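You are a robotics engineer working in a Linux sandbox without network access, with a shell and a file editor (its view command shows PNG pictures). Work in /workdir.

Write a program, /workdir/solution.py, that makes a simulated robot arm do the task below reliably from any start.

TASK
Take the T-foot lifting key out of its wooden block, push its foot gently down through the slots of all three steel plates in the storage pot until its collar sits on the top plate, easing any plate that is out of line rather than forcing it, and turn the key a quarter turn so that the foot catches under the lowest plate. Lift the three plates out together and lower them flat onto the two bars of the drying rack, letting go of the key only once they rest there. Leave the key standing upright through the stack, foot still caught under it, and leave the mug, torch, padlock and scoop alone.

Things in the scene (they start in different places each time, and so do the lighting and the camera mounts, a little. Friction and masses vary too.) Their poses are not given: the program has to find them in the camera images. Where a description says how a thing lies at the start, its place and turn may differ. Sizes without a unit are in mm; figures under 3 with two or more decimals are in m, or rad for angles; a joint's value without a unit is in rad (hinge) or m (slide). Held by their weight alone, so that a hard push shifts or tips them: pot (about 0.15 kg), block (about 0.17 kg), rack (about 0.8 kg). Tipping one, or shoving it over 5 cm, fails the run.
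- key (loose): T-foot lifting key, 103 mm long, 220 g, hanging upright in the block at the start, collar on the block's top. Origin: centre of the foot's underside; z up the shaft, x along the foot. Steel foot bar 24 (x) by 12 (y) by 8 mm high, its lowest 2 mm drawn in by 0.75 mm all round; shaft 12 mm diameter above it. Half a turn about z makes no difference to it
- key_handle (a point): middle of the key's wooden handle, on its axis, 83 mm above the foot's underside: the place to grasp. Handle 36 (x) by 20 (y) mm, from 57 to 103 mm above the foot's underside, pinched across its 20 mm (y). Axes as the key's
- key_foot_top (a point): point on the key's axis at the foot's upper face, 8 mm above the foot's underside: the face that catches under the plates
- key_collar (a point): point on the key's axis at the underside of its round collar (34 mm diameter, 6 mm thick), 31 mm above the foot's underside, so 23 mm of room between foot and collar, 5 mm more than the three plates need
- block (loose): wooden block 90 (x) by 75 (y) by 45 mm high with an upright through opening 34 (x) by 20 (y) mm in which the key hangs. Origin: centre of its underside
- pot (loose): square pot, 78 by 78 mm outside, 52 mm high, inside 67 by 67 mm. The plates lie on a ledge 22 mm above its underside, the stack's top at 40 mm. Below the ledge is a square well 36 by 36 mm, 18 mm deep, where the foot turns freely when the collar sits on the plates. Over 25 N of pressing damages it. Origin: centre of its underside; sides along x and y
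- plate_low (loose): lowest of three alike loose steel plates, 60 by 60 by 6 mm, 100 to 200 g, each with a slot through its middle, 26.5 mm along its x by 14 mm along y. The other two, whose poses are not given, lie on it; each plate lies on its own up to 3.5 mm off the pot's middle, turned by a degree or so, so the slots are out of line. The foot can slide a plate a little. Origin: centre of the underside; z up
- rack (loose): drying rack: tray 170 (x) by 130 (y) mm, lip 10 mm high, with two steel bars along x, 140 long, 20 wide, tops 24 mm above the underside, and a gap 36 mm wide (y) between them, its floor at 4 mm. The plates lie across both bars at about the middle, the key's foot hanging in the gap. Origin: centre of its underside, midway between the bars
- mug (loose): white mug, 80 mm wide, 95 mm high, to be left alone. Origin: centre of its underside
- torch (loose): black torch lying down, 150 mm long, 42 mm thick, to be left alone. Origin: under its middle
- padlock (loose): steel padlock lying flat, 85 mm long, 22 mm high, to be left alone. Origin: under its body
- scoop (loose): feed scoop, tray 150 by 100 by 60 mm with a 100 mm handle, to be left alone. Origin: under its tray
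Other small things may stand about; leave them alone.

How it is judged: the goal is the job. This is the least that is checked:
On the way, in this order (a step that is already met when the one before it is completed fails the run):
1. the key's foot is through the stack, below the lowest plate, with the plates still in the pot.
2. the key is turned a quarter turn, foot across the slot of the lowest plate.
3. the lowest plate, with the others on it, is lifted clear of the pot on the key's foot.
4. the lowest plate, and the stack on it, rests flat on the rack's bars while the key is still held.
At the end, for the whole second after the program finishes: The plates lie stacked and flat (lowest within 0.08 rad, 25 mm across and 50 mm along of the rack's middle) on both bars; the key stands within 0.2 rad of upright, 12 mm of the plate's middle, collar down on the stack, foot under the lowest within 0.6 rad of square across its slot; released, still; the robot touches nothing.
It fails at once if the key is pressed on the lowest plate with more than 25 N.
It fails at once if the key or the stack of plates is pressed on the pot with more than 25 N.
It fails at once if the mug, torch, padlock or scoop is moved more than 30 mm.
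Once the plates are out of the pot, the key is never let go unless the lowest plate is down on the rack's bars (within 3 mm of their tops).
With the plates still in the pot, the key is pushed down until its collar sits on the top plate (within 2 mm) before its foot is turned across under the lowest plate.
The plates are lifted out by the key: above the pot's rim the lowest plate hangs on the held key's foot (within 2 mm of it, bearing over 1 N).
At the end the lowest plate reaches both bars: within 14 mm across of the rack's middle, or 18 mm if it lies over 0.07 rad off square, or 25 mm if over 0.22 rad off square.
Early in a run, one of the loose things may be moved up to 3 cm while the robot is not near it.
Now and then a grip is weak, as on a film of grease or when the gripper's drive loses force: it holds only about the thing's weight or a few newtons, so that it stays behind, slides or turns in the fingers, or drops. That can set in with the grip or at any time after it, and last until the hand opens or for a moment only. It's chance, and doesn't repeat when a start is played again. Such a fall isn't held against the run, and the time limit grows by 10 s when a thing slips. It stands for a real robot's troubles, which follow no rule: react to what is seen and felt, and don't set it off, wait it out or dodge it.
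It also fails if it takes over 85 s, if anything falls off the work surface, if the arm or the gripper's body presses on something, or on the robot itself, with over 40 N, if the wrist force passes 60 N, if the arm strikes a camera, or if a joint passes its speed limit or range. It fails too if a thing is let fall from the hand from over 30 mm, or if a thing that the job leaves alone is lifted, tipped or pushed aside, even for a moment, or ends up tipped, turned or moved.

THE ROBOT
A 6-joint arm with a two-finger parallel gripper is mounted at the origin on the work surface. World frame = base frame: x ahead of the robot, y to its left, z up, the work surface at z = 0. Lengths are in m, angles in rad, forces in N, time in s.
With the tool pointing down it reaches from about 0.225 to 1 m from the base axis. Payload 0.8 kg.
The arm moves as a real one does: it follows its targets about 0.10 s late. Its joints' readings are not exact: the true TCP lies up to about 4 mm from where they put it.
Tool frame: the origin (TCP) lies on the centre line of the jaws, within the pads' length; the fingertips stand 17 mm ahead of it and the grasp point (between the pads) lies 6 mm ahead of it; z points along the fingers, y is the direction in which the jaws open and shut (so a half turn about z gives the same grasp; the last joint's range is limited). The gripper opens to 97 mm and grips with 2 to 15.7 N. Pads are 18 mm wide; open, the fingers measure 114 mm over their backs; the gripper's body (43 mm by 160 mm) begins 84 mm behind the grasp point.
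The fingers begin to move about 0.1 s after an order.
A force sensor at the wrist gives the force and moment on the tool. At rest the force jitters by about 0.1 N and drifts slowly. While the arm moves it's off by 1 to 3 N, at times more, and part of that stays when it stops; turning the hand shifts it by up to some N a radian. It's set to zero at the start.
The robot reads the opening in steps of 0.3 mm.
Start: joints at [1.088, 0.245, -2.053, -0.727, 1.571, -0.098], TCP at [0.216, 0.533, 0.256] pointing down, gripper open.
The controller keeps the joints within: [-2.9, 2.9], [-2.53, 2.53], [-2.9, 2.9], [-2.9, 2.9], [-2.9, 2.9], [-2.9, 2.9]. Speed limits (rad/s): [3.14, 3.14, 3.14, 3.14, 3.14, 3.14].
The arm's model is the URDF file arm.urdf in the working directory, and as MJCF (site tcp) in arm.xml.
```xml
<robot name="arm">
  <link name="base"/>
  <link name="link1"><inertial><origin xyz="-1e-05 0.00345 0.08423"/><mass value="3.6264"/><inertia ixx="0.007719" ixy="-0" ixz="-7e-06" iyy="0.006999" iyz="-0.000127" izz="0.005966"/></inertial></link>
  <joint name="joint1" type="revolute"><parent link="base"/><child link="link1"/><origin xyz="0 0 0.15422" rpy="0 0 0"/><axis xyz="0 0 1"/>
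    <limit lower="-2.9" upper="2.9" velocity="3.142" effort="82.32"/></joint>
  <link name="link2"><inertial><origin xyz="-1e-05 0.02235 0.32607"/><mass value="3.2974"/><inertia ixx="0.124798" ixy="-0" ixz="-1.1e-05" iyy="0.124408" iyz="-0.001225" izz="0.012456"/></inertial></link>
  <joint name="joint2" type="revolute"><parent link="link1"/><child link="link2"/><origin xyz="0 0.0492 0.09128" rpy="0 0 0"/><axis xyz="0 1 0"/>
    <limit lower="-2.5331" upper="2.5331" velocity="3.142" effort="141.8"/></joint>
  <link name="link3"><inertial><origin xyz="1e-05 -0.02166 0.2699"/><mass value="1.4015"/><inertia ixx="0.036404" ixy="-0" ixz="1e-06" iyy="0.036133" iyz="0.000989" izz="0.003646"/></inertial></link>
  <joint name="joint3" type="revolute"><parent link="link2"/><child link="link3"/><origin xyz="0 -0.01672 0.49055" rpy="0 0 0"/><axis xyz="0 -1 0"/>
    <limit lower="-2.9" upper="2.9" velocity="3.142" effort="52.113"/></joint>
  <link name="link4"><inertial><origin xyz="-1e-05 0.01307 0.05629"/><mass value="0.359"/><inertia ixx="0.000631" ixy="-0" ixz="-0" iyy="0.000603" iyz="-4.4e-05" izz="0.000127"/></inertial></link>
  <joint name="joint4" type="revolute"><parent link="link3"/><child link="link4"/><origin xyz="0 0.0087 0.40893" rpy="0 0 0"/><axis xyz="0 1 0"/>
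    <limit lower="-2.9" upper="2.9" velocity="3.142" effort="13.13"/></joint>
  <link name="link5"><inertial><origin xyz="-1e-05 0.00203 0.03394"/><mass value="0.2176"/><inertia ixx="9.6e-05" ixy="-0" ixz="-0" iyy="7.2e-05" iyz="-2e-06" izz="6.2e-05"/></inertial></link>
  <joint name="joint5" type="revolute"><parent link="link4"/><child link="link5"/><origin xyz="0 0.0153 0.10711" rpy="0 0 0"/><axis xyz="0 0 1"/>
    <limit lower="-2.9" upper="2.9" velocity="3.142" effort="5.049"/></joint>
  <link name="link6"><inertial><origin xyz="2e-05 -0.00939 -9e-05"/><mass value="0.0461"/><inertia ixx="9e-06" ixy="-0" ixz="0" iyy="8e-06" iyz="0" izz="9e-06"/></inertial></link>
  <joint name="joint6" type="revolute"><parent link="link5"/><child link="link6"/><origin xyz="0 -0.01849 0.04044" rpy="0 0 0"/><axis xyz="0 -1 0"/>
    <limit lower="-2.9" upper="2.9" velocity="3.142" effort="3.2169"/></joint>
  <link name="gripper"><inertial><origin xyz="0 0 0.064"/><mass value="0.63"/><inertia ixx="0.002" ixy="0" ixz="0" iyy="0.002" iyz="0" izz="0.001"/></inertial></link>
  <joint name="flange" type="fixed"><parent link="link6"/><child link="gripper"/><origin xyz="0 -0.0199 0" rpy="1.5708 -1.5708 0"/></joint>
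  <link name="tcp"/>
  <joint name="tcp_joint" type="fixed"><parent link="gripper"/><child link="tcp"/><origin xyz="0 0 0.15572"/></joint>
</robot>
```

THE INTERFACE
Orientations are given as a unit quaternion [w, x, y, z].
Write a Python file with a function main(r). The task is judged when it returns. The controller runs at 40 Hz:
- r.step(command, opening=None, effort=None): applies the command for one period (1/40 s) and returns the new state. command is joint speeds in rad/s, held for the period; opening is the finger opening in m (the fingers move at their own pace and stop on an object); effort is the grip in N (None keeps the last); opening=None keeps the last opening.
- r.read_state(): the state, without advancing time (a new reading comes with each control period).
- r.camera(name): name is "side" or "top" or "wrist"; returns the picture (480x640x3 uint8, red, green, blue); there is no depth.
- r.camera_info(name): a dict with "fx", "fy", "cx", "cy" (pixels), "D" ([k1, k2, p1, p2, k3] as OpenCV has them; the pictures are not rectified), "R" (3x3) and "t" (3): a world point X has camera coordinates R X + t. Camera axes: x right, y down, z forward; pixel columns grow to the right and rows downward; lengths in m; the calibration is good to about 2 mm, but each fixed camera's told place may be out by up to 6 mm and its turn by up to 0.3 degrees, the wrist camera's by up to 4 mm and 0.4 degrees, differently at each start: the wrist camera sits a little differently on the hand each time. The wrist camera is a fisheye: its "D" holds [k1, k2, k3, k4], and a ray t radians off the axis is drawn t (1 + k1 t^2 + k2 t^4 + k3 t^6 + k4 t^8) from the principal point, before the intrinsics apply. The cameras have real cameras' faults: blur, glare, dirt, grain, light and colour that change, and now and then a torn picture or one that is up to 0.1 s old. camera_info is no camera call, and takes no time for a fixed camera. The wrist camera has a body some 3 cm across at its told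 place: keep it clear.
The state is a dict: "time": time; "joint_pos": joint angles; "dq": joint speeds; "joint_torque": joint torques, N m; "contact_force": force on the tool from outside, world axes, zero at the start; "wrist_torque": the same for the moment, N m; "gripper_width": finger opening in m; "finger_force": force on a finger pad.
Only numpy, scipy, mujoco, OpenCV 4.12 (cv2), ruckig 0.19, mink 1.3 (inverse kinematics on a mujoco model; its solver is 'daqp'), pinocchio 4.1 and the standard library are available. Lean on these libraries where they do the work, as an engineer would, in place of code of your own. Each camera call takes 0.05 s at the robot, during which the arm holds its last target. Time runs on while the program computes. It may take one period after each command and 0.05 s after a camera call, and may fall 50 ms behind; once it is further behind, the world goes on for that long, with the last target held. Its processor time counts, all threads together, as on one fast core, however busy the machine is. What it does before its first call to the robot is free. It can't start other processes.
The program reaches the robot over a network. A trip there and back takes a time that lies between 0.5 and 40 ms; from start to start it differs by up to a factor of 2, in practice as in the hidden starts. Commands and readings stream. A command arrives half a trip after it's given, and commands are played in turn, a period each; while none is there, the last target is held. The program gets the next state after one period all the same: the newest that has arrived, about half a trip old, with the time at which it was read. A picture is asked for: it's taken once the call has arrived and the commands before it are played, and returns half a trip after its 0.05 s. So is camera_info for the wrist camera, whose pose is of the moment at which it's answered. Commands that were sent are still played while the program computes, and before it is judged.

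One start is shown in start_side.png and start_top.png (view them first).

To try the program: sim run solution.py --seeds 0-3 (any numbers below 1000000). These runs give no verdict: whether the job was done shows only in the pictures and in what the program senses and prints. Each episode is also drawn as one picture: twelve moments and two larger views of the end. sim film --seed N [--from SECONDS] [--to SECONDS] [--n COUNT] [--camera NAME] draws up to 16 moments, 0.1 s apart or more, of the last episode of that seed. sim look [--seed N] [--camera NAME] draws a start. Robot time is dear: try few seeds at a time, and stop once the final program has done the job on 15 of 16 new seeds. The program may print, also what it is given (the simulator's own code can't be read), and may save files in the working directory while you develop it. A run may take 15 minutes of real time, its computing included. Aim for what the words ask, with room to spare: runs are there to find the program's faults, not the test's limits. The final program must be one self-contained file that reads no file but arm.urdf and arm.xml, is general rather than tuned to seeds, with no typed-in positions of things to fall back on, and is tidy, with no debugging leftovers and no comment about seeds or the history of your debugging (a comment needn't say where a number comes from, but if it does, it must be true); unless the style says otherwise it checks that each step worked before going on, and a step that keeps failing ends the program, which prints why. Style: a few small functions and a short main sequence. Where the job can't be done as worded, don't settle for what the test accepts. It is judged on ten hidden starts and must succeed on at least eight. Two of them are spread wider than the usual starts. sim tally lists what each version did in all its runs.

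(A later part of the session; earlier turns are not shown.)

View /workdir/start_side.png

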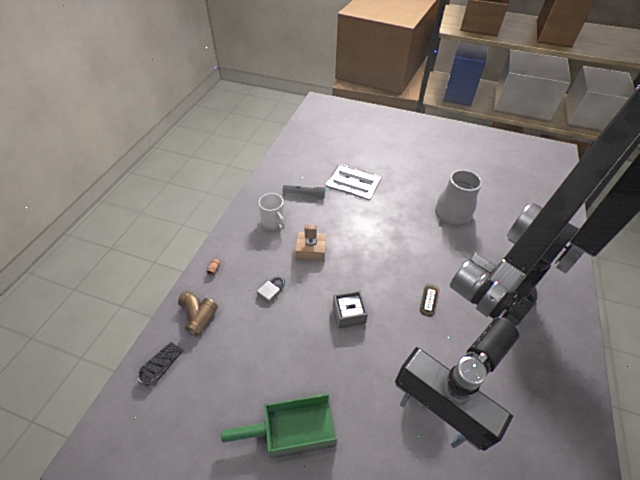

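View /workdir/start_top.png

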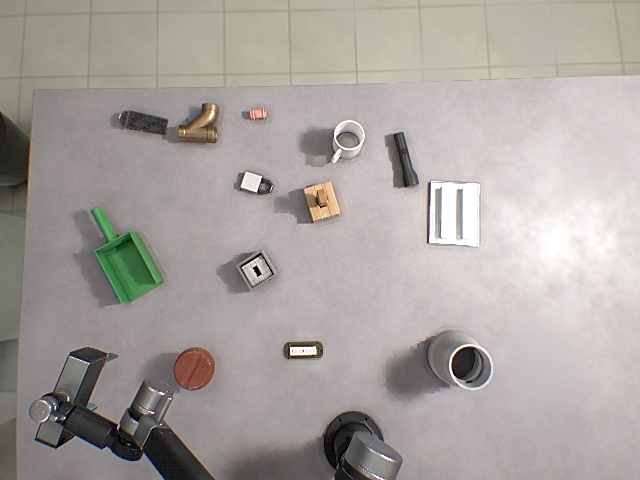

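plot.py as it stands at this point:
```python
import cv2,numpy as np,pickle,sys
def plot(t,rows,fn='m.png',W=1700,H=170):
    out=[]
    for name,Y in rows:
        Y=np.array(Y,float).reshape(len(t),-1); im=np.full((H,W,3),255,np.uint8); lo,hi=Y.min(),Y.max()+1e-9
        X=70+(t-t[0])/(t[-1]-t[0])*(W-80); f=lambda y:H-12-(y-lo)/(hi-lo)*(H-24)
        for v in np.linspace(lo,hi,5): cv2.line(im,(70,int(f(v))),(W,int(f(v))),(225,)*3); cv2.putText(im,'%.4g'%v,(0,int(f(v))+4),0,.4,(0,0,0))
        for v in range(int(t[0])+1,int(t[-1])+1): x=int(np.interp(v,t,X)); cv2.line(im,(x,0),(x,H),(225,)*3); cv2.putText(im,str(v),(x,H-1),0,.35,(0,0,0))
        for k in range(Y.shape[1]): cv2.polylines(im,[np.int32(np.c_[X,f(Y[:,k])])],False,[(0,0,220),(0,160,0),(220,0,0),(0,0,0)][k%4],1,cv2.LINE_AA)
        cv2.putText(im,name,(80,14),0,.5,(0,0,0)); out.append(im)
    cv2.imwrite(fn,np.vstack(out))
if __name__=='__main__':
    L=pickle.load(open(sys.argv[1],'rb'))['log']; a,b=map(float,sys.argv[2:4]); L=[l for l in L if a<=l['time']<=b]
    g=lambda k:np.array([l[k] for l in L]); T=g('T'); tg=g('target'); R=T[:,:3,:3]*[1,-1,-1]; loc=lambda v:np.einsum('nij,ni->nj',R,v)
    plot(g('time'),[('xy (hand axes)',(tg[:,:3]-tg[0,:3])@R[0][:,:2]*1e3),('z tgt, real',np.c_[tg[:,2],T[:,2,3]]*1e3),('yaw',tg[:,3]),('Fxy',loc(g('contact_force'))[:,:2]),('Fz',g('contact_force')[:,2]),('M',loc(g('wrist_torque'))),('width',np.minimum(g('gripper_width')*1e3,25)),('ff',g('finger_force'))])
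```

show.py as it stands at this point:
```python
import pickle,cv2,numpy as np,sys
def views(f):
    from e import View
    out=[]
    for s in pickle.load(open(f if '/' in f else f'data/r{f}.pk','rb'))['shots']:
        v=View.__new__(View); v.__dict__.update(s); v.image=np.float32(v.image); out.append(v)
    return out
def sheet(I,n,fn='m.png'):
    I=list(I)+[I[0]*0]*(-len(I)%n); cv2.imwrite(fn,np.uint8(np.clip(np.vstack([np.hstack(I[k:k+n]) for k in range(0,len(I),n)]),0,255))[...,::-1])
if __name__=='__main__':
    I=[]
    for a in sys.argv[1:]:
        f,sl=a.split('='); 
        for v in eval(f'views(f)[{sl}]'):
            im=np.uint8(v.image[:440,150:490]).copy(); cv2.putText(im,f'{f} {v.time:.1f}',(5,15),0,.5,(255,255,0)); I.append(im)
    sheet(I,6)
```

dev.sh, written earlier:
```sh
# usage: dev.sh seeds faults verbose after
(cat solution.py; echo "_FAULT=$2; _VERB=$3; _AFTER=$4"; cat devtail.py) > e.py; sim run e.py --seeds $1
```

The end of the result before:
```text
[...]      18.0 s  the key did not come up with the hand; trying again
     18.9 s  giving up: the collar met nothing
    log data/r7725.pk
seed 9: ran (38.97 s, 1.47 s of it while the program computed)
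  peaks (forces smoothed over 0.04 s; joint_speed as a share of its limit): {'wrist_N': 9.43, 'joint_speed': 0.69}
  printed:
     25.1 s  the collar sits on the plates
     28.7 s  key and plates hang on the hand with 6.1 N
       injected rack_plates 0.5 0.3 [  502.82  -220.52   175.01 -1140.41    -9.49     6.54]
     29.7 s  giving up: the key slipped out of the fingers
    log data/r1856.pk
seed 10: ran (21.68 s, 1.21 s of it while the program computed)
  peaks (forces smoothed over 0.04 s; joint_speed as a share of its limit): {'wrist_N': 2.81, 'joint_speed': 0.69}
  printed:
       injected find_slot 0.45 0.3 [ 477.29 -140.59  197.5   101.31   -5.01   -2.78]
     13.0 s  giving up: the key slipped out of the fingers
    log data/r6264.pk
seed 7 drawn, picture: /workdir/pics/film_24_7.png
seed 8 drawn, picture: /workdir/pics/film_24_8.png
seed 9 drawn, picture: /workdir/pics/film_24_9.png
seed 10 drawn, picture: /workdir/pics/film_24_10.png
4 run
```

```bash
cd /workdir; for f in 6159 1856 6264; do cp data/r$f.pk data/rd$f.pk; done; python3 plot.py data/r7725.pk 9 19.5; cp m.png m2.png; python3 -c "
from show import *
from e import *
print([(round(v.time,1),key_in_hand(v,v.pose)*1e3) for v in views('7725')[3:9]])
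sheet([v.image for f in('6159','1856','6264') for v in views(f)[-4:-1]],3)"
```

View /workdir/m.png

View /workdir/m2.png

```text
[(10.4, array([-4.,  0.])), (11.4, array([-16.4,  10. ])), (14.1, array([ -42., -600.])), (16.9, array([-3.6,  0. ])), (18.0, array([-16.4,  10. ])), (21.2, array([ -42., -600.]))]
```

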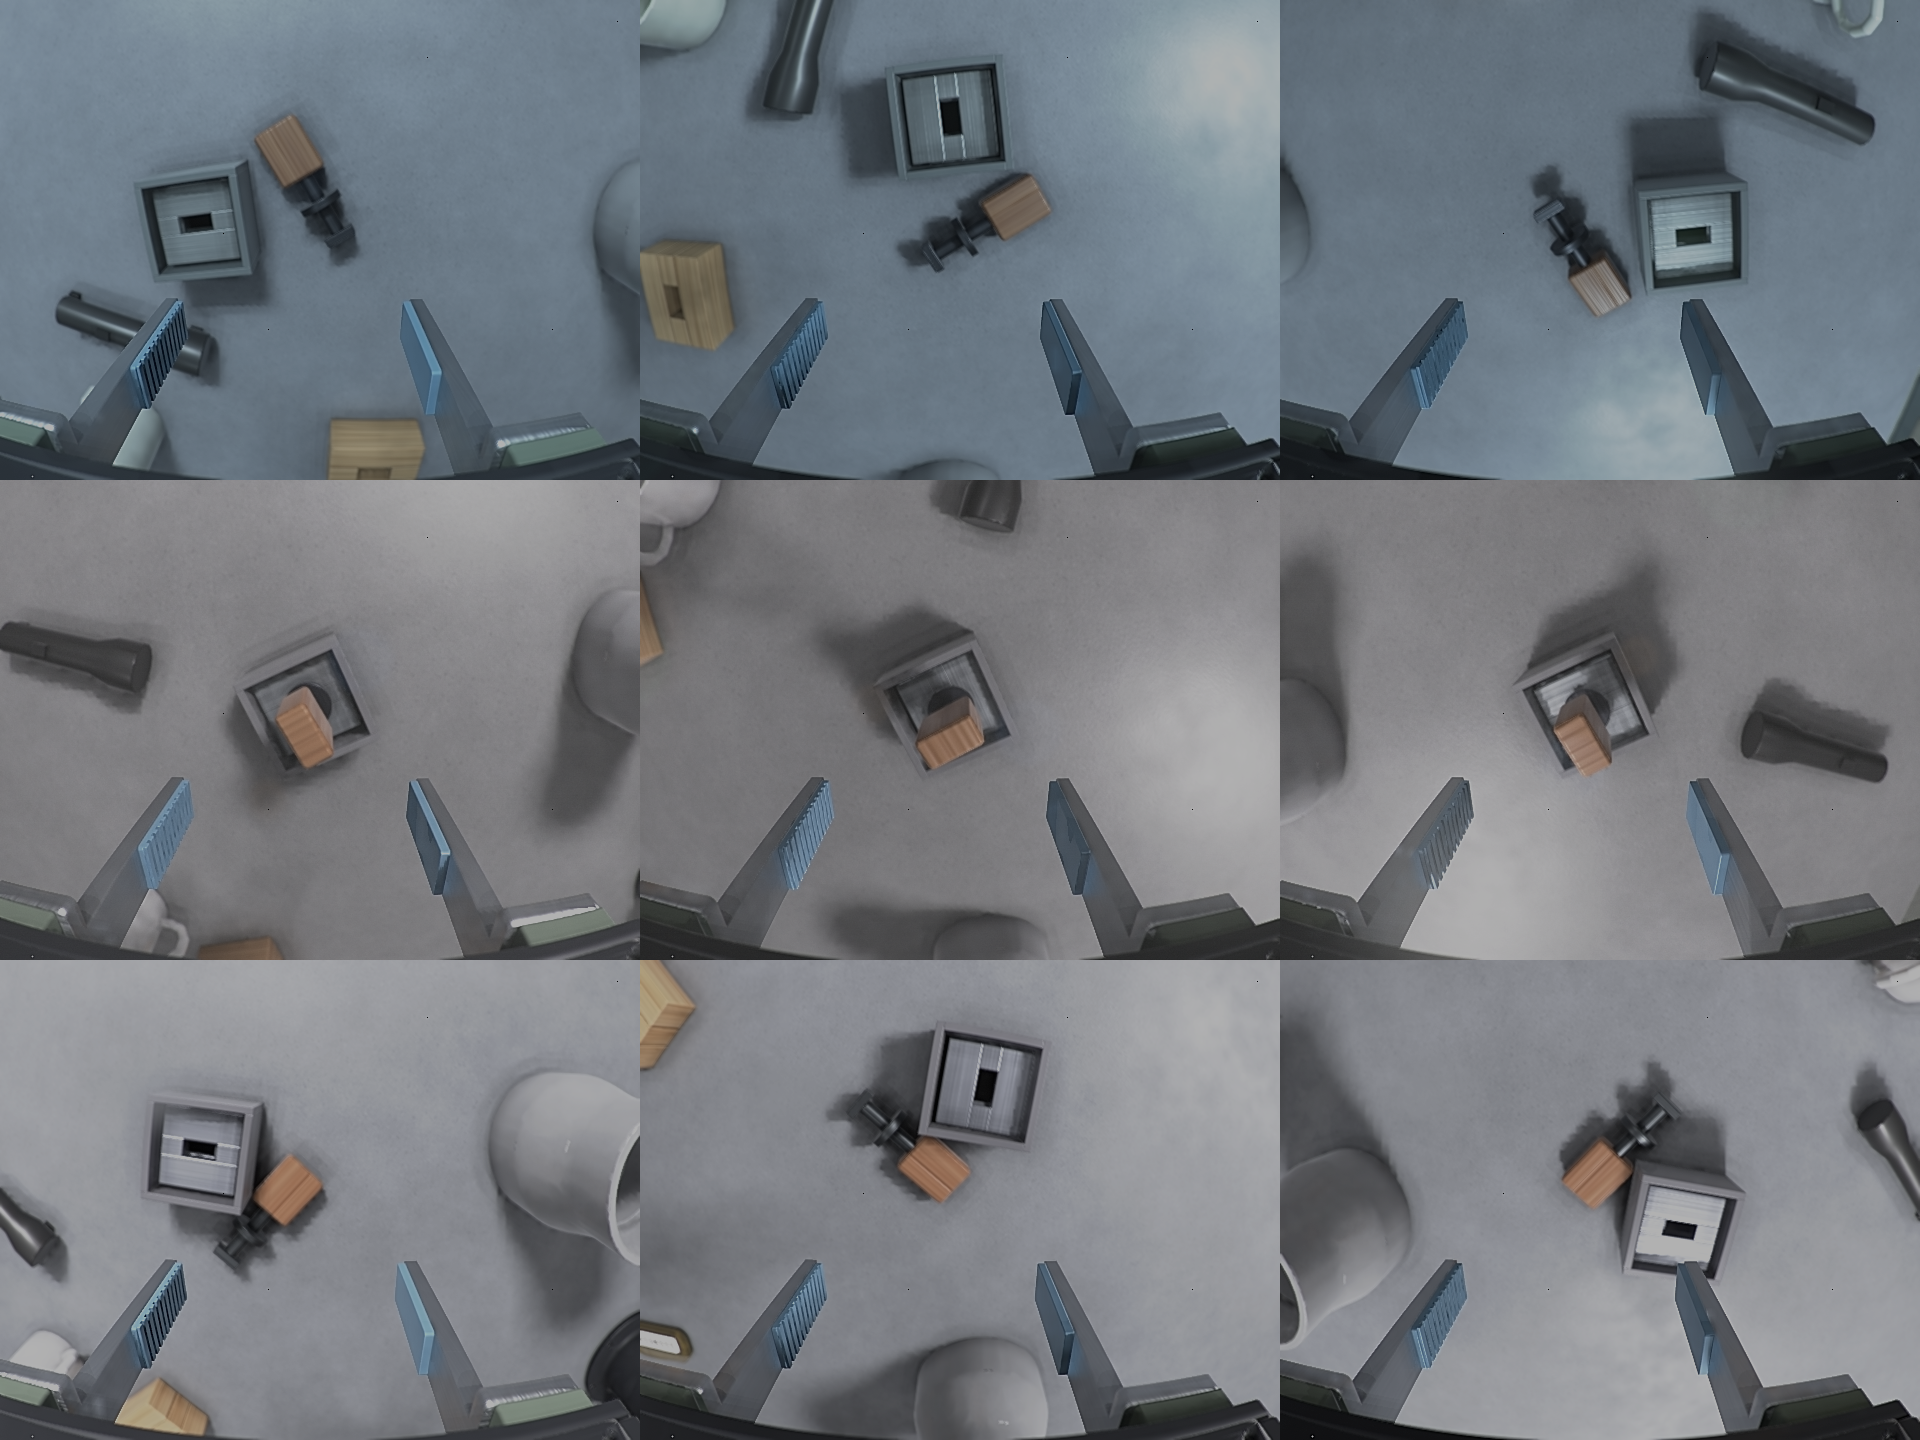

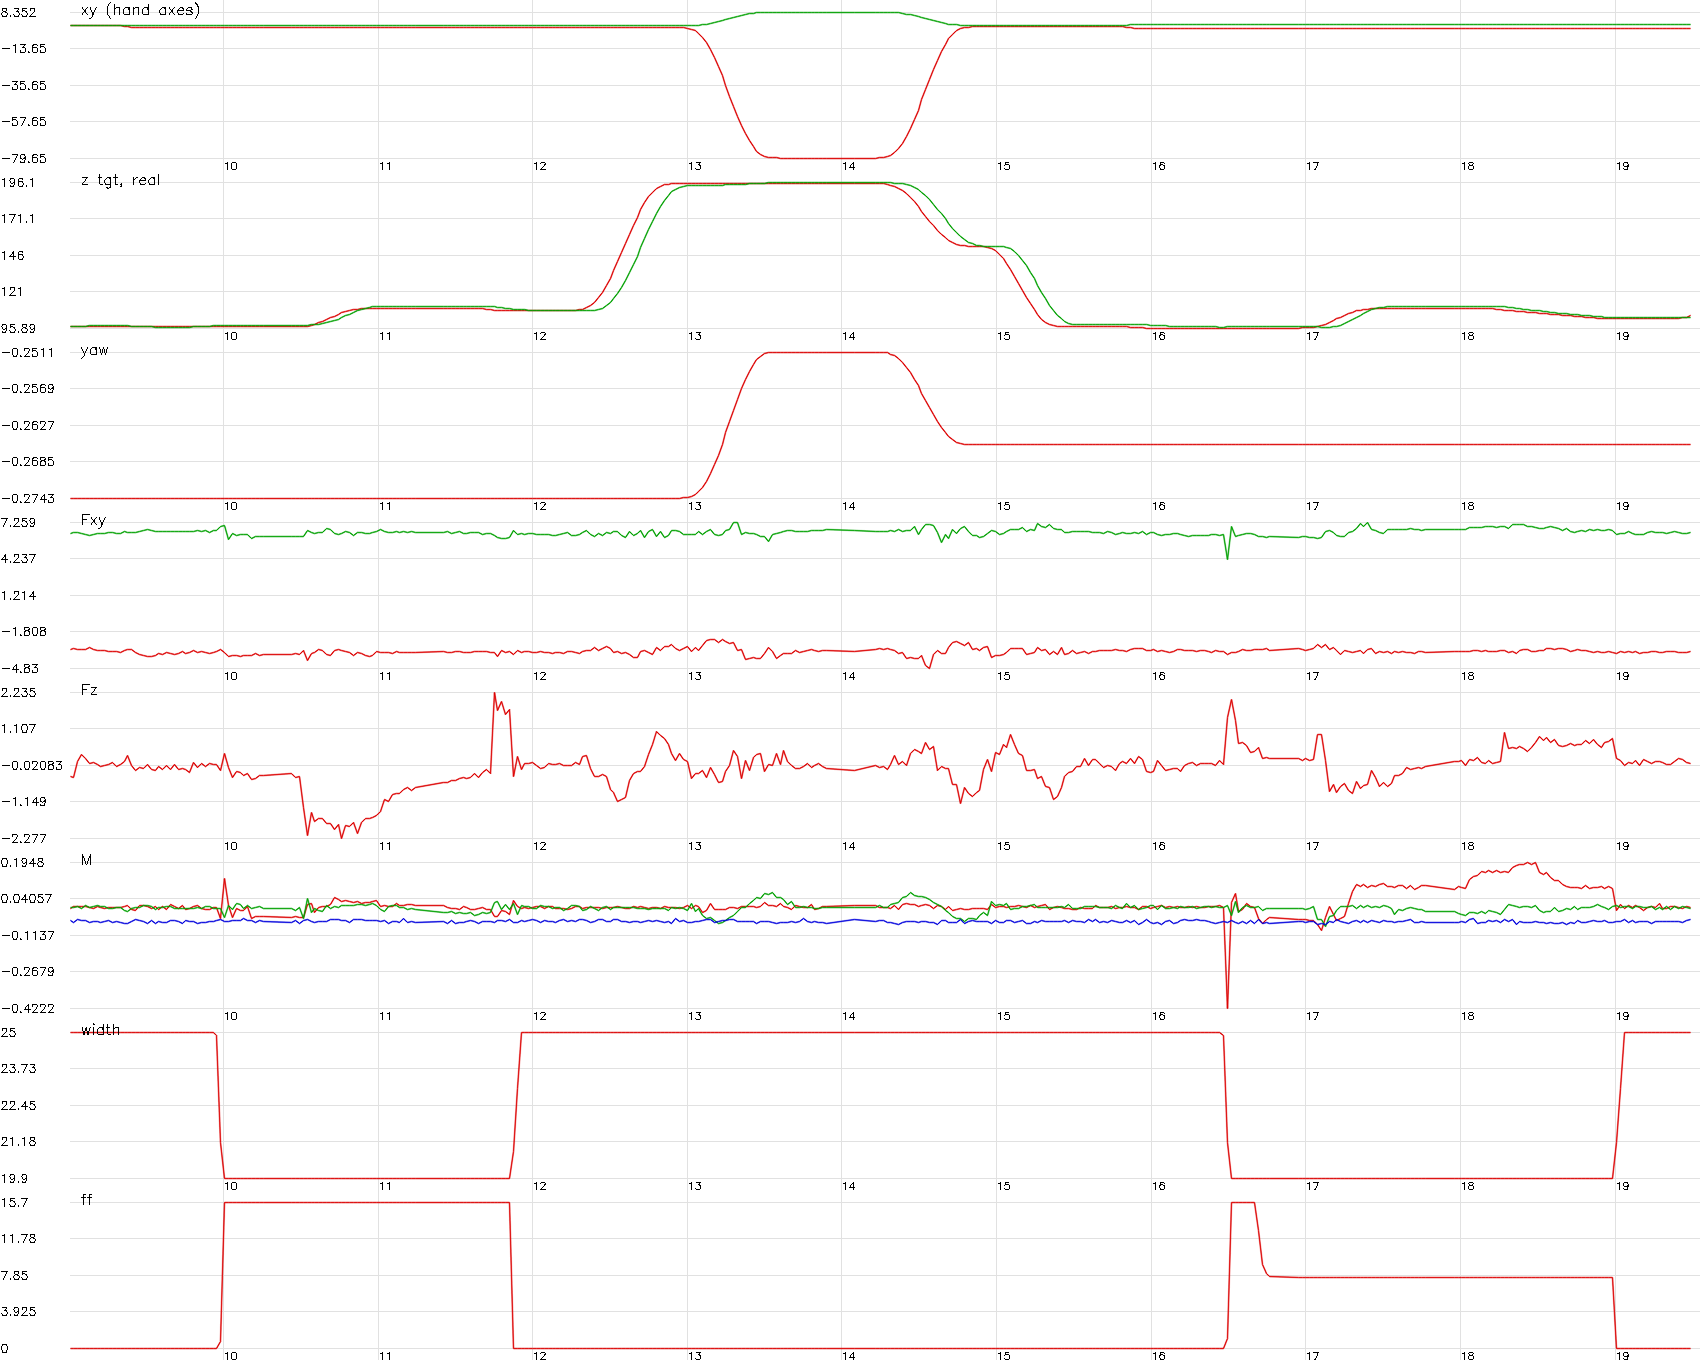

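```bash
cd /workdir; sh dev.sh 11-13 "[('rack_plates',2.0,.3),('rack_plates',1.8,.3),('rack_plates',3.0,.3),('rack_plates',3.0,.3)]" 0 1 > out.txt; cat out.txt; for f in 7813 4076 1070; do cp data/r$f.pk data/rd$f.pk; done; python3 -c "
from show import *
sheet([v.image for f in('7813','4076','1070') for v in views(f)[-4:-1]],3)"
```

View /workdir/m.png

```text
seed 11: ran (41.53 s, 2.37 s of it while the program computed)
  peaks (forces smoothed over 0.04 s; joint_speed as a share of its limit): {'wrist_N': 10.06, 'joint_speed': 0.79}
  printed:
     26.9 s  the collar sits on the plates
     30.4 s  key and plates hang on the hand with 6.2 N
       injected rack_plates 1.8 0.3 [408.94  31.78 198.71  60.39 -10.67  -1.22]
     32.8 s  giving up: the key slipped out of the fingers
    log data/r7813.pk
seed 12: ran (40.9 s, 1.52 s of it while the program computed)
  peaks (forces smoothed over 0.04 s; joint_speed as a share of its limit): {'wrist_N': 8.64, 'joint_speed': 0.71}
  printed:
     26.0 s  the collar sits on the plates
     29.6 s  key and plates hang on the hand with 7.4 N
       injected rack_plates 2.0 0.3 [517.31  38.01 200.5  486.71 -12.01  -7.02]
     32.2 s  giving up: the key slipped out of the fingers
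    log data/r4076.pk
seed 13: ran (47.58 s, 1.49 s of it while the program computed)
  peaks (forces smoothed over 0.04 s; joint_speed as a share of its limit): {'wrist_N': 8.99, 'joint_speed': 0.7}
  printed:
     25.2 s  the collar sits on the plates
     30.9 s  the key slipped under the weight of the plates; trying again
     35.3 s  key and plates hang on the hand with 7.4 N
       injected rack_plates 3.0 0.3 [408.4  351.89 201.99 358.3  -16.61   4.  ]
     38.9 s  giving up: the key slipped out of the fingers
    log data/r1070.pk
seed 11 drawn, picture: /workdir/pics/film_27_11.png
seed 12 drawn, picture: /workdir/pics/film_27_12.png
seed 13 drawn, picture: /workdir/pics/film_27_13.png
3 run
```

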